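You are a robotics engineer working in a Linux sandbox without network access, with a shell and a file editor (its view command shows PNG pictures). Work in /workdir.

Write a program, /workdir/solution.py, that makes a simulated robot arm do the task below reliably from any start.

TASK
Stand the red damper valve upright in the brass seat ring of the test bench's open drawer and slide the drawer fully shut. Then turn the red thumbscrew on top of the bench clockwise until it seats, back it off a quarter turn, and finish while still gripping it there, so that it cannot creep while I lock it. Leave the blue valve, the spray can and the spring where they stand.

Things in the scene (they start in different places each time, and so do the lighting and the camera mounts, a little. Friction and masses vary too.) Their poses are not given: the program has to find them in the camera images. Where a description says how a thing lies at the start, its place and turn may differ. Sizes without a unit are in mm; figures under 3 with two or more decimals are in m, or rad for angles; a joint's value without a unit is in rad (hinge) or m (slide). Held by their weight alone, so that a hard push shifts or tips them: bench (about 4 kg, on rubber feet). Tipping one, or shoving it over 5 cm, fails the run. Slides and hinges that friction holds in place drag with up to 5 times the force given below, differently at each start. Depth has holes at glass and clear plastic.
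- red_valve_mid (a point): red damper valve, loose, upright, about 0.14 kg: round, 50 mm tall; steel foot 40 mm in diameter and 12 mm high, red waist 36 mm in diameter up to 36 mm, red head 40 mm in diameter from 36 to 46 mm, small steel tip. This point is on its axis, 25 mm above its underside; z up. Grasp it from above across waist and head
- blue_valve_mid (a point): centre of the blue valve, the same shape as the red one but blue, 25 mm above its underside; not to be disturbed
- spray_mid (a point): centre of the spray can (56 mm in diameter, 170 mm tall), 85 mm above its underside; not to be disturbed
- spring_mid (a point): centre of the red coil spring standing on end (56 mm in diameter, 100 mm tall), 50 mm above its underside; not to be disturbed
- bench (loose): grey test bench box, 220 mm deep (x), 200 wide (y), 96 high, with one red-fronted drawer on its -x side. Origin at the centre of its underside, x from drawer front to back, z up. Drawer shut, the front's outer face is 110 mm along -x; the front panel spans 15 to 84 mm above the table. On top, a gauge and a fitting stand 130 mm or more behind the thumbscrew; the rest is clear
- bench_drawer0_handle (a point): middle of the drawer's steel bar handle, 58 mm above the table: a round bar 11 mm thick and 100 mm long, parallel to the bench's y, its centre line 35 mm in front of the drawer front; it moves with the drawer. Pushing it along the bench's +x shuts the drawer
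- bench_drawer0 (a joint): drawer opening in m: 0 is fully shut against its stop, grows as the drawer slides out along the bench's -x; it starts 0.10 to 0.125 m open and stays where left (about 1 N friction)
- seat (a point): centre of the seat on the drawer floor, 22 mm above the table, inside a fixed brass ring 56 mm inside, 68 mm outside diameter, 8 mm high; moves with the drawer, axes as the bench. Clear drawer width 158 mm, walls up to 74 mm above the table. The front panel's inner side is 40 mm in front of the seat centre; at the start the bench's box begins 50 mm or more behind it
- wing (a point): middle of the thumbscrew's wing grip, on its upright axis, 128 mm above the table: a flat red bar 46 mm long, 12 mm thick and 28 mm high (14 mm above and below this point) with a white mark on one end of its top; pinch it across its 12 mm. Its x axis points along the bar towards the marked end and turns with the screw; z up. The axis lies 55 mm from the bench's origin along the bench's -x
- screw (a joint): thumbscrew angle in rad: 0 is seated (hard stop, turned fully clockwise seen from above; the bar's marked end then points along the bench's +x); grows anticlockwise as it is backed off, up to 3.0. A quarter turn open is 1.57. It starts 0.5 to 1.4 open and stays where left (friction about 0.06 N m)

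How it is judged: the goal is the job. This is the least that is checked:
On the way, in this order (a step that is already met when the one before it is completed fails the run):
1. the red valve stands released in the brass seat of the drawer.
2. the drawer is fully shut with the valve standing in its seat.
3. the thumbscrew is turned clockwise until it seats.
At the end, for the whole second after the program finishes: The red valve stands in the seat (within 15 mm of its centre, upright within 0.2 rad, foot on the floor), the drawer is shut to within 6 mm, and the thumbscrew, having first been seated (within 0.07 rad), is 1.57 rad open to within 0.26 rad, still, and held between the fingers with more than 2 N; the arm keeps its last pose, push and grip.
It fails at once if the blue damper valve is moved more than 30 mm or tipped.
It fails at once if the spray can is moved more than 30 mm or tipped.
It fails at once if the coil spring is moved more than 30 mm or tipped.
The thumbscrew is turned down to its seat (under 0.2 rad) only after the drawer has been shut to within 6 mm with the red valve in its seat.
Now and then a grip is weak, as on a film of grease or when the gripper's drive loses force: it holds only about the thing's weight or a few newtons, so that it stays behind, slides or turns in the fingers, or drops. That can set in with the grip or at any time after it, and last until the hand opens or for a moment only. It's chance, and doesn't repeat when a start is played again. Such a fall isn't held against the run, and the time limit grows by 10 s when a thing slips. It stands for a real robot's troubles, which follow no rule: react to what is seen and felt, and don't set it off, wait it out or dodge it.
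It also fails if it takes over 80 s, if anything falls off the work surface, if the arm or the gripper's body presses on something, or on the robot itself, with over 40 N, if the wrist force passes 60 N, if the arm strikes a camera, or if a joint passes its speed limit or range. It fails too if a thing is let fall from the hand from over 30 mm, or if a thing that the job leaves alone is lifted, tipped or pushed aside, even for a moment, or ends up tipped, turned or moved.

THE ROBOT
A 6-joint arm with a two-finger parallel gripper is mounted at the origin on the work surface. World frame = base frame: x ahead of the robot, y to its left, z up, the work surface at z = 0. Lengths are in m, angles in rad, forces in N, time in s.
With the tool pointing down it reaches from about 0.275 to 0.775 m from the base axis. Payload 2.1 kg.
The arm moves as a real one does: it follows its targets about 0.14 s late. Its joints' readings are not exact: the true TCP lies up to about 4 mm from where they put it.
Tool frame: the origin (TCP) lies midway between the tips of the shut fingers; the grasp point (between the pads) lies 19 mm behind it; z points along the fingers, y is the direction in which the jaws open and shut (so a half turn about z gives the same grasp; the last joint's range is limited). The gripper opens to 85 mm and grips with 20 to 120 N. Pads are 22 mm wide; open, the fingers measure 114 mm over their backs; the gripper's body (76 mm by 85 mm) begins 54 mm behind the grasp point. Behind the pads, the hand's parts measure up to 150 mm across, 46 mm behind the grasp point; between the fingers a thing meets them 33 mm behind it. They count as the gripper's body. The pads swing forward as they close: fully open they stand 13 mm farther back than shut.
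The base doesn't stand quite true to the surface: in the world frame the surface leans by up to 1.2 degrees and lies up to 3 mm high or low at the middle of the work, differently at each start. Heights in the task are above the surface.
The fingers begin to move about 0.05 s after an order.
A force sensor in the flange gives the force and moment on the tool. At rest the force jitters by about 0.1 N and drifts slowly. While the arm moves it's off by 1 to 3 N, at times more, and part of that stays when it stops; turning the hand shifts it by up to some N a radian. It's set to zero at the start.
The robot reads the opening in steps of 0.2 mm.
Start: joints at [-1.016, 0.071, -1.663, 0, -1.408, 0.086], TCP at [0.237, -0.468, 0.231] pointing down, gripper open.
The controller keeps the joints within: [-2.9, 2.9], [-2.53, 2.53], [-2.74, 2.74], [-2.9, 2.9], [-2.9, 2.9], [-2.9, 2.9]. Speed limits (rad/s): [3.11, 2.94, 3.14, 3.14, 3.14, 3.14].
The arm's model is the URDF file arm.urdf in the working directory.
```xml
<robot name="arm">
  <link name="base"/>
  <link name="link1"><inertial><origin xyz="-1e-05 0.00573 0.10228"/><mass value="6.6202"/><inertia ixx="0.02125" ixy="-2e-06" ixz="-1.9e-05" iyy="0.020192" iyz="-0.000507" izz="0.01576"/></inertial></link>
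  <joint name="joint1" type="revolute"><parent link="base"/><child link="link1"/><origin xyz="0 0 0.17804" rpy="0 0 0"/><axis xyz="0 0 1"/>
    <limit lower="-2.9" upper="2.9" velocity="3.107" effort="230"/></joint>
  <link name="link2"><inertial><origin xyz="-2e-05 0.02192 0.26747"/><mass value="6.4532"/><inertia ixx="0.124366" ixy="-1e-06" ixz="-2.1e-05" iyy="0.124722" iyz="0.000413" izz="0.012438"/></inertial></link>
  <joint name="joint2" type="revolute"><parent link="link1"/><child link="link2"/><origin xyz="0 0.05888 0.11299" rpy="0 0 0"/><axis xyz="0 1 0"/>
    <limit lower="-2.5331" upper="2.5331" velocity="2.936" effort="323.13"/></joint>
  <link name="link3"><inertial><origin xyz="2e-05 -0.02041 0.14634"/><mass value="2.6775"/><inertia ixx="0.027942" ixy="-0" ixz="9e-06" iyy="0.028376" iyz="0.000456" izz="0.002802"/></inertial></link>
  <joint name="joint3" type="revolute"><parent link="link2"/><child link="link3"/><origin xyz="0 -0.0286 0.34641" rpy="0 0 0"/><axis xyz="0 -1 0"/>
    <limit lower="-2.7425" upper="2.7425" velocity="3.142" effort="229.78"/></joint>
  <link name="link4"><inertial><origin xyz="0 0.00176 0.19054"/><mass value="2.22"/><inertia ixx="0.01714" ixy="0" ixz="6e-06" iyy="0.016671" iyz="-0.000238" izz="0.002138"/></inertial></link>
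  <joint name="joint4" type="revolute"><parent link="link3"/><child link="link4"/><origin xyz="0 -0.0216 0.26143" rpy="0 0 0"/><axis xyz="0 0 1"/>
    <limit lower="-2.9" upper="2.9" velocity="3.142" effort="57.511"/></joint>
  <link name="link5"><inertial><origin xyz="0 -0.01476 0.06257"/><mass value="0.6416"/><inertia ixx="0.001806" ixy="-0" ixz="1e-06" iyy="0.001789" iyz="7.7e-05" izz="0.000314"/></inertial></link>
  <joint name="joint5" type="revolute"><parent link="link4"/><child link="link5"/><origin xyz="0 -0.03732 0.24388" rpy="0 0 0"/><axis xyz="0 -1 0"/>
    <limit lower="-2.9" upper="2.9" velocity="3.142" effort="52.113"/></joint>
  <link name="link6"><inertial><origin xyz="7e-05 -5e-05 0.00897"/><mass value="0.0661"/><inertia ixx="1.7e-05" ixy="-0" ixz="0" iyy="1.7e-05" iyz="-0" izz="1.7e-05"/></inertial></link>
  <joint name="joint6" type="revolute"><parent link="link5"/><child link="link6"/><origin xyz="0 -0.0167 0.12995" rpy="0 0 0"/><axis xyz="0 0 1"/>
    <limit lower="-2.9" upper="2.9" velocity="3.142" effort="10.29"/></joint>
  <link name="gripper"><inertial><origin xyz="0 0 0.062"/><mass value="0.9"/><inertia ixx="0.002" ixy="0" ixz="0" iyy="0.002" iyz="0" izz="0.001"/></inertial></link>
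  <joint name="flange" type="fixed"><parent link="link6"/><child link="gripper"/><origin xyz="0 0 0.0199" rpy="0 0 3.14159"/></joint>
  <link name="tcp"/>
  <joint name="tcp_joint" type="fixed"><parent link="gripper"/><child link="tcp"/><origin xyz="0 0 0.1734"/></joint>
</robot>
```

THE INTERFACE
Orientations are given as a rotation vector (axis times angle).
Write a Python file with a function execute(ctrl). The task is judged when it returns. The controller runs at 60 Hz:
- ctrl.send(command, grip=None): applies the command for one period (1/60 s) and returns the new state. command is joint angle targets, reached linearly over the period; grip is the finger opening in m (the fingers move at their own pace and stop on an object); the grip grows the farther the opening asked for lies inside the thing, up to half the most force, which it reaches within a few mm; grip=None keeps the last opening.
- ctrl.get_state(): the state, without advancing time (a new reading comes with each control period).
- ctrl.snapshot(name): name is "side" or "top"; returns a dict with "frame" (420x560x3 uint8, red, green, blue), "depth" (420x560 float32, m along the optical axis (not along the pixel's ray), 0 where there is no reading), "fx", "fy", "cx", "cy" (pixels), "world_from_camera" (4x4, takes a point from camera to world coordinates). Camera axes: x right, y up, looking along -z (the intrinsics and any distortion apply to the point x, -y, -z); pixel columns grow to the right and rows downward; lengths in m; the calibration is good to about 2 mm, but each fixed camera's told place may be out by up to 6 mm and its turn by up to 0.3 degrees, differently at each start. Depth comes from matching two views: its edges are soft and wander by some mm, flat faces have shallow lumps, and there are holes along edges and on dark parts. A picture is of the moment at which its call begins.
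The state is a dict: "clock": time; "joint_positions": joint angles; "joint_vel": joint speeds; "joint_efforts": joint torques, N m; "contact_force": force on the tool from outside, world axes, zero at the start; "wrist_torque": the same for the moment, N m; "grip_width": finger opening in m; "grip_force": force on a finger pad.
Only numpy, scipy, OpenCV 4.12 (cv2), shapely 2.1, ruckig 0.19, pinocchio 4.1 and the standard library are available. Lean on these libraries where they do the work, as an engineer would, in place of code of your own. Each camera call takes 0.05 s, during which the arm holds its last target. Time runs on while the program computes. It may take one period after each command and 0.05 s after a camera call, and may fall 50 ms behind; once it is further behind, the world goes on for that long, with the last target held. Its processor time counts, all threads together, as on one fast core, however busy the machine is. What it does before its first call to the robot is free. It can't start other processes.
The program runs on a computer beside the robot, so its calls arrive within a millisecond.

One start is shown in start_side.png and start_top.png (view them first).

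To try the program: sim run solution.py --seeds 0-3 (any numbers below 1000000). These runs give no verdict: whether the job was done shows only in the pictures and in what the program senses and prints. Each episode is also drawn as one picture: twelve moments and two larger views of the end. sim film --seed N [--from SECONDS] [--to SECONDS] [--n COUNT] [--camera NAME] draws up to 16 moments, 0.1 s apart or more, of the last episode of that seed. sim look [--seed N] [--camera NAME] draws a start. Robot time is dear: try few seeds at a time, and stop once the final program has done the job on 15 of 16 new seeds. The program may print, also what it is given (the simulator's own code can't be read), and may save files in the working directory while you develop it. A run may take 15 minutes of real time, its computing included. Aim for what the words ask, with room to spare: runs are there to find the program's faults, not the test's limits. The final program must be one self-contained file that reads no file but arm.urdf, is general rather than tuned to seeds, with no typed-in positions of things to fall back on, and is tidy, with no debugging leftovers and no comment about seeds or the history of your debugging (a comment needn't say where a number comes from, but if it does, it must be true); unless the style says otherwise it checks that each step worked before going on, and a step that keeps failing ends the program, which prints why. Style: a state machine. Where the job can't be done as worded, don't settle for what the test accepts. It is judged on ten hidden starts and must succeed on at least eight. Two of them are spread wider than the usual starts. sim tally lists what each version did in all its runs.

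View /workdir/start_side.png

View /workdir/start_top.png

```bash
cd /workdir; ls -la; cat arm.urdf | head -60; sim --help; nproc; python3 -c "import matplotlib; print('mpl')"
```

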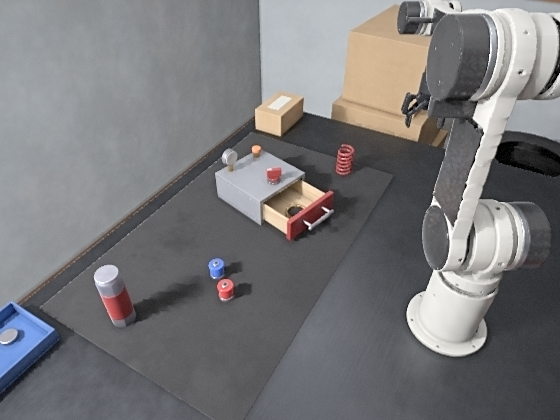

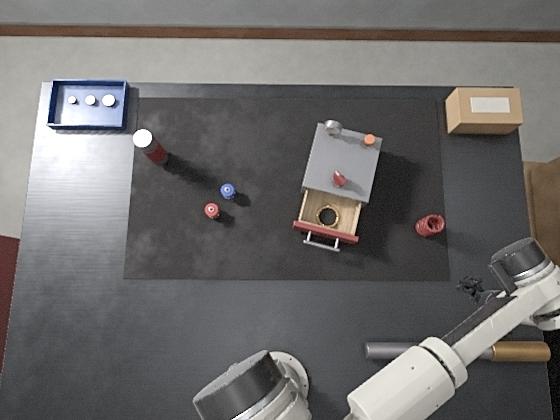

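```text
total 644
drwxr-xr-x  3 agent agent   4096 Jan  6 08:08 .
drwxr-xr-x 23 root  root    4096 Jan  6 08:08 ..
-rw-r--r--  1 agent agent   3038 Jan  1  1970 arm.urdf
drwxr-xr-x  2 agent agent   4096 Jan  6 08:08 pics
-rw-r--r--  1 agent agent 309422 Jan  1  1970 start_side.png
-rw-r--r--  1 agent agent 330049 Jan  1  1970 start_top.png
<robot name="arm">
  <link name="base"/>
  <link name="link1"><inertial><origin xyz="-1e-05 0.00573 0.10228"/><mass value="6.6202"/><inertia ixx="0.02125" ixy="-2e-06" ixz="-1.9e-05" iyy="0.020192" iyz="-0.000507" izz="0.01576"/></inertial></link>
  <joint name="joint1" type="revolute"><parent link="base"/><child link="link1"/><origin xyz="0 0 0.17804" rpy="0 0 0"/><axis xyz="0 0 1"/>
    <limit lower="-2.9" upper="2.9" velocity="3.107" effort="230"/></joint>
  <link name="link2"><inertial><origin xyz="-2e-05 0.02192 0.26747"/><mass value="6.4532"/><inertia ixx="0.124366" ixy="-1e-06" ixz="-2.1e-05" iyy="0.124722" iyz="0.000413" izz="0.012438"/></inertial></link>
  <joint name="joint2" type="revolute"><parent link="link1"/><child link="link2"/><origin xyz="0 0.05888 0.11299" rpy="0 0 0"/><axis xyz="0 1 0"/>
    <limit lower="-2.5331" upper="2.5331" velocity="2.936" effort="323.13"/></joint>
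  <link name="link3"><inertial><origin xyz="2e-05 -0.02041 0.14634"/><mass value="2.6775"/><inertia ixx="0.027942" ixy="-0" ixz="9e-06" iyy="0.028376" iyz="0.000456" izz="0.002802"/></inertial></link>
  <joint name="joint3" type="revolute"><parent link="link2"/><child link="link3"/><origin xyz="0 -0.0286 0.34641" rpy="0 0 0"/><axis xyz="0 -1 0"/>
    <limit lower="-2.7425" upper="2.7425" velocity="3.142" effort="229.78"/></joint>
  <link name="link4"><inertial><origin xyz="0 0.00176 0.19054"/><mass value="2.22"/><inertia ixx="0.01714" ixy="0" ixz="6e-06" iyy="0.016671" iyz="-0.000238" izz="0.002138"/></inertial></link>
  <joint name="joint4" type="revolute"><parent link="link3"/><child link="link4"/><origin xyz="0 -0.0216 0.26143" rpy="0 0 0"/><axis xyz="0 0 1"/>
    <limit lower="-2.9" upper="2.9" velocity="3.142" effort="57.511"/></joint>
  <link name="link5"><inertial><origin xyz="0 -0.01476 0.06257"/><mass value="0.6416"/><inertia ixx="0.001806" ixy="-0" ixz="1e-06" iyy="0.001789" iyz="7.7e-05" izz="0.000314"/></inertial></link>
  <joint name="joint5" type="revolute"><parent link="link4"/><child link="link5"/><origin xyz="0 -0.03732 0.24388" rpy="0 0 0"/><axis xyz="0 -1 0"/>
    <limit lower="-2.9" upper="2.9" velocity="3.142" effort="52.113"/></joint>
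  <link name="link6"><inertial><origin xyz="7e-05 -5e-05 0.00897"/><mass value="0.0661"/><inertia ixx="1.7e-05" ixy="-0" ixz="0" iyy="1.7e-05" iyz="-0" izz="1.7e-05"/></inertial></link>
  <joint name="joint6" type="revolute"><parent link="link5"/><child link="link6"/><origin xyz="0 -0.0167 0.12995" rpy="0 0 0"/><axis xyz="0 0 1"/>
    <limit lower="-2.9" upper="2.9" velocity="3.142" effort="10.29"/></joint>
  <link name="gripper"><inertial><origin xyz="0 0 0.062"/><mass value="0.9"/><inertia ixx="0.002" ixy="0" ixz="0" iyy="0.002" iyz="0" izz="0.001"/></inertial></link>
  <joint name="flange" type="fixed"><parent link="link6"/><child link="gripper"/><origin xyz="0 0 0.0199" rpy="0 0 3.14159"/></joint>
  <link name="tcp"/>
  <joint name="tcp_joint" type="fixed"><parent link="gripper"/><child link="tcp"/><origin xyz="0 0 0.1734"/></joint>
</robot>usage: sim [-h] {run,look,film,tally} ...

positional arguments:
  {run,look,film,tally}

options:
  -h, --help            show this help message and exit
4
Traceback (most recent call last):
  File "<string>", line 1, in <module>
    import matplotlib; print('mpl')
    ^^^^^^^^^^^^^^^^^
ModuleNotFoundError: No module named 'matplotlib'
```

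```bash
cd /workdir; sim run --help; sim look --help; sim film --help; for s in 1 2 3 4 5 6 7 8; do sim look --seed $s --camera top; done; ls pics; sim tally
```

```text
usage: sim run [-h] [--seeds SEEDS] [--film] program

positional arguments:
  program

options:
  -h, --help     show this help message and exit
  --seeds SEEDS
  --film
usage: sim look [-h] [--seed SEED] [--camera CAMERA]

options:
  -h, --help       show this help message and exit
  --seed SEED
  --camera CAMERA
usage: sim film [-h] [--seed SEED] [--from START] [--to STOP] [--n N]
                [--camera CAMERA]

options:
  -h, --help       show this help message and exit
  --seed SEED
  --from START
  --to STOP
  --n N
  --camera CAMERA
picture: /workdir/pics/look_1.png
picture: /workdir/pics/look_2.png
picture: /workdir/pics/look_3.png
picture: /workdir/pics/look_4.png
picture: /workdir/pics/look_5.png
picture: /workdir/pics/look_6.png
picture: /workdir/pics/look_7.png
picture: /workdir/pics/look_8.png
look_1.png
look_2.png
look_3.png
look_4.png
look_5.png
look_6.png
look_7.png
look_8.png
no runs yet
```

```bash
cd /workdir; for s in 9 10 11 12; do sim look --seed $s --camera top; done; python3 -c "
import cv2,numpy as np
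ims=[cv2.imread(f'pics/look_{s}.png') for s in range(1,13)]
print(ims[0].shape)
cv2.imwrite('pics/all.png',np.vstack([np.hstack(ims[i:i+3]) for i in range(0,12,3)]))"
```

View /workdir/pics/all.png

```text
picture: /workdir/pics/look_9.png
picture: /workdir/pics/look_10.png
picture: /workdir/pics/look_11.png
picture: /workdir/pics/look_12.png
(420, 560, 3)
```

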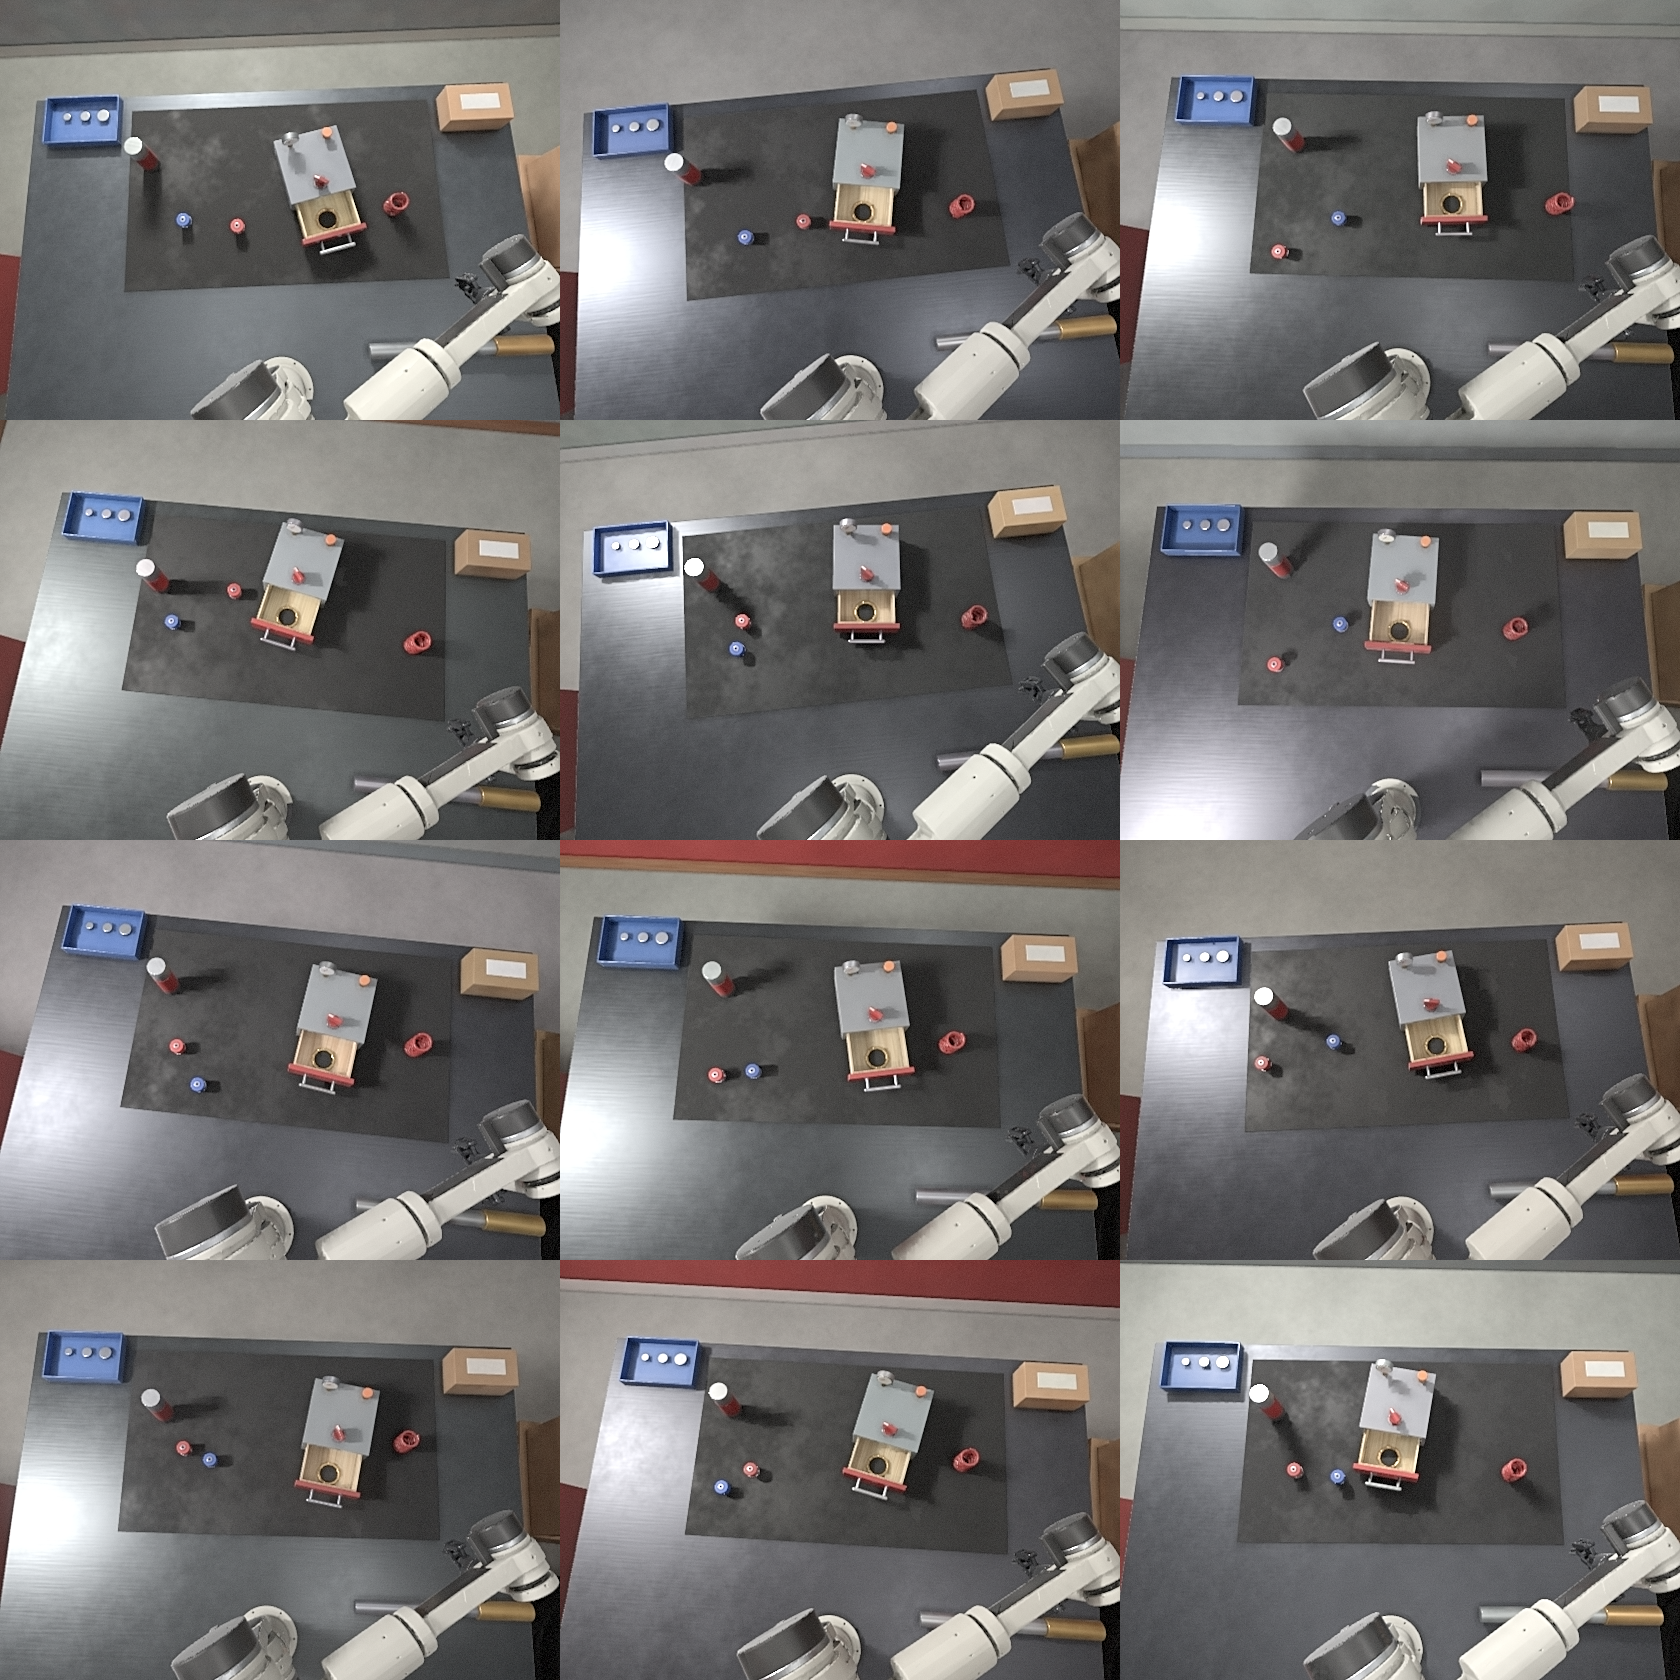

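```bash
cd /workdir; mkdir -p dev data; cat > dev/grab.py <<'E'
import pickle,os,time
def execute(ctrl):
    d={'state':ctrl.get_state()}
    for n in('top','side'):
        d[n]=[ctrl.snapshot(n) for _ in range(3)]
    k=len(os.listdir('/workdir/data'))
    pickle.dump(d,open(f'/workdir/data/s{k}_{os.getpid()}.pkl','wb'))
    print(k,os.getpid(),d['state'],{a:b for a,b in d['top'][0].items() if a not in('frame','depth')},{a:b for a,b in d['side'][0].items() if a not in('frame','depth')})
E
time sim run dev/grab.py --seeds 1-2; ls data
```

```text
seed 1: ran (1.6 s)
  peaks (forces smoothed over 0.04 s; joint_speed as a share of its limit): {'wrist_N': 0.04, 'joint_speed': 0.0}
  printed:
    1 1528 {'clock': 0.0, 'joint_positions': array([-1.01550433e+00,  7.06349394e-02, -1.66374473e+00,  5.69769730e-05,
           -1.40770534e+00,  8.65066315e-02]), 'joint_vel': array([-6.21104310e-05,  6.84411667e-05, -1.09310912e-03, -1.30783570e-04,
            1.54131789e-03,  1.19829456e-03]), 'joint_efforts': array([  0.38864993, -27.76154426,  21.43891419,  -0.80586826,
             0.06715015,   0.05780176]), 'contact_force': array([0., 0., 0.]), 'wrist_torque': array([0.0055615 , 0.00370746, 0.00209564]), 'grip_force': 0.0, 'grip_width': 0.085417} {'fx': 397.4622016001719, 'fy': 397.4622016001719, 'cx': 283.2346742563281, 'cy': 207.92375762360132, 'world_from_camera': array([[-4.06860215e-02,  9.80034415e-01, -1.94620637e-01,
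             2.90018174e-01],
           [-9.99142588e-01, -4.13996106e-02,  4.01261002e-04,
            -1.88887244e-02],
           [-7.66396901e-03,  1.94470093e-01,  9.80878508e-01,
             1.24338880e+00],
           [ 0.00000000e+00,  0.00000000e+00,  0.00000000e+00,
             1.00000000e+00]])} {'fx': 415.68619018306197, 'fy': 415.68619018306197, 'cx': 275.6159290728486, 'cy': 211.76728589133822, 'world_from_camera': array([[-0.86144267,  0.33509443, -0.3816127 ,  0.072142  ],
           [-0.50785308, -0.57037256,  0.64556982,  0.73267389],
           [-0.00133456,  0.74992457,  0.661522  ,  0.87020716],
           [ 0.        ,  0.        ,  0.        ,  1.        ]])}
seed 2: ran (1.6 s)
  peaks (forces smoothed over 0.04 s; joint_speed as a share of its limit): {'wrist_N': 0.03, 'joint_speed': 0.0}
  printed:
    0 1530 {'clock': 0.0, 'joint_positions': array([-1.01547377e+00,  7.06363535e-02, -1.66332278e+00,  7.48748151e-05,
           -1.40772072e+00,  8.65175663e-02]), 'joint_vel': array([-0.00047049, -0.00080601,  0.00139305,  0.00023724,  0.00061302,
           -0.00089877]), 'joint_efforts': array([-2.43786531e-01, -2.77474897e+01,  2.40200150e+01, -8.72885407e-01,
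            1.00754993e-02, -4.46703011e-02]), 'contact_force': array([0., 0., 0.]), 'wrist_torque': array([-8.53754067e-05,  8.07965124e-04,  6.09281210e-04]), 'grip_force': 0.0, 'grip_width': 0.085417} {'fx': 397.4622016001719, 'fy': 397.4622016001719, 'cx': 283.2346742563281, 'cy': 207.92375762360132, 'world_from_camera': array([[-0.10743301,  0.97182615, -0.20979056,  0.27649999],
           [-0.9941425 , -0.10750747,  0.01108317, -0.02056121],
           [-0.01178314,  0.20975241,  0.97768353,  1.24372695],
           [ 0.        ,  0.        ,  0.        ,  1.        ]])} {'fx': 415.68619018306197, 'fy': 415.68619018306197, 'cx': 275.6159290728486, 'cy': 211.76728589133822, 'world_from_camera': array([[-0.8478777 ,  0.34576462, -0.40193312,  0.05093102],
           [-0.53013118, -0.56434974,  0.63282723,  0.72331299],
           [-0.00802158,  0.74963738,  0.66180017,  0.89375968],
           [ 0.        ,  0.        ,  0.        ,  1.        ]])}
2 run
s0_1530.pkl
s1_1528.pkl

real	0m5.113s
user	0m0.046s
sys	0m0.011s
```

```bash
cd /workdir; sed -i 's/print(k.*/print(k,os.getpid())/' dev/grab.py; sim run dev/grab.py --seeds 3-12 | grep -E "^seed|^    " | paste - - ; ls data
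```

```text
seed 3: ran (1.6 s)	    4 2029
seed 4: ran (1.6 s)	    3 2033
seed 5: ran (1.6 s)	    2 2032
seed 6: ran (1.6 s)	    5 2031
seed 7: ran (1.6 s)	    7 2982
seed 8: ran (1.6 s)	    8 2983
seed 9: ran (1.6 s)	    6 2988
seed 10: ran (1.6 s)	    9 2991
seed 11: ran (1.6 s)	    10 3934
seed 12: ran (1.6 s)	    11 3937
s0_1530.pkl
s10_3934.pkl
s11_3937.pkl
s1_1528.pkl
s2_2032.pkl
s3_2033.pkl
s4_2029.pkl
s5_2031.pkl
s6_2988.pkl
s7_2982.pkl
s8_2983.pkl
s9_2991.pkl
```

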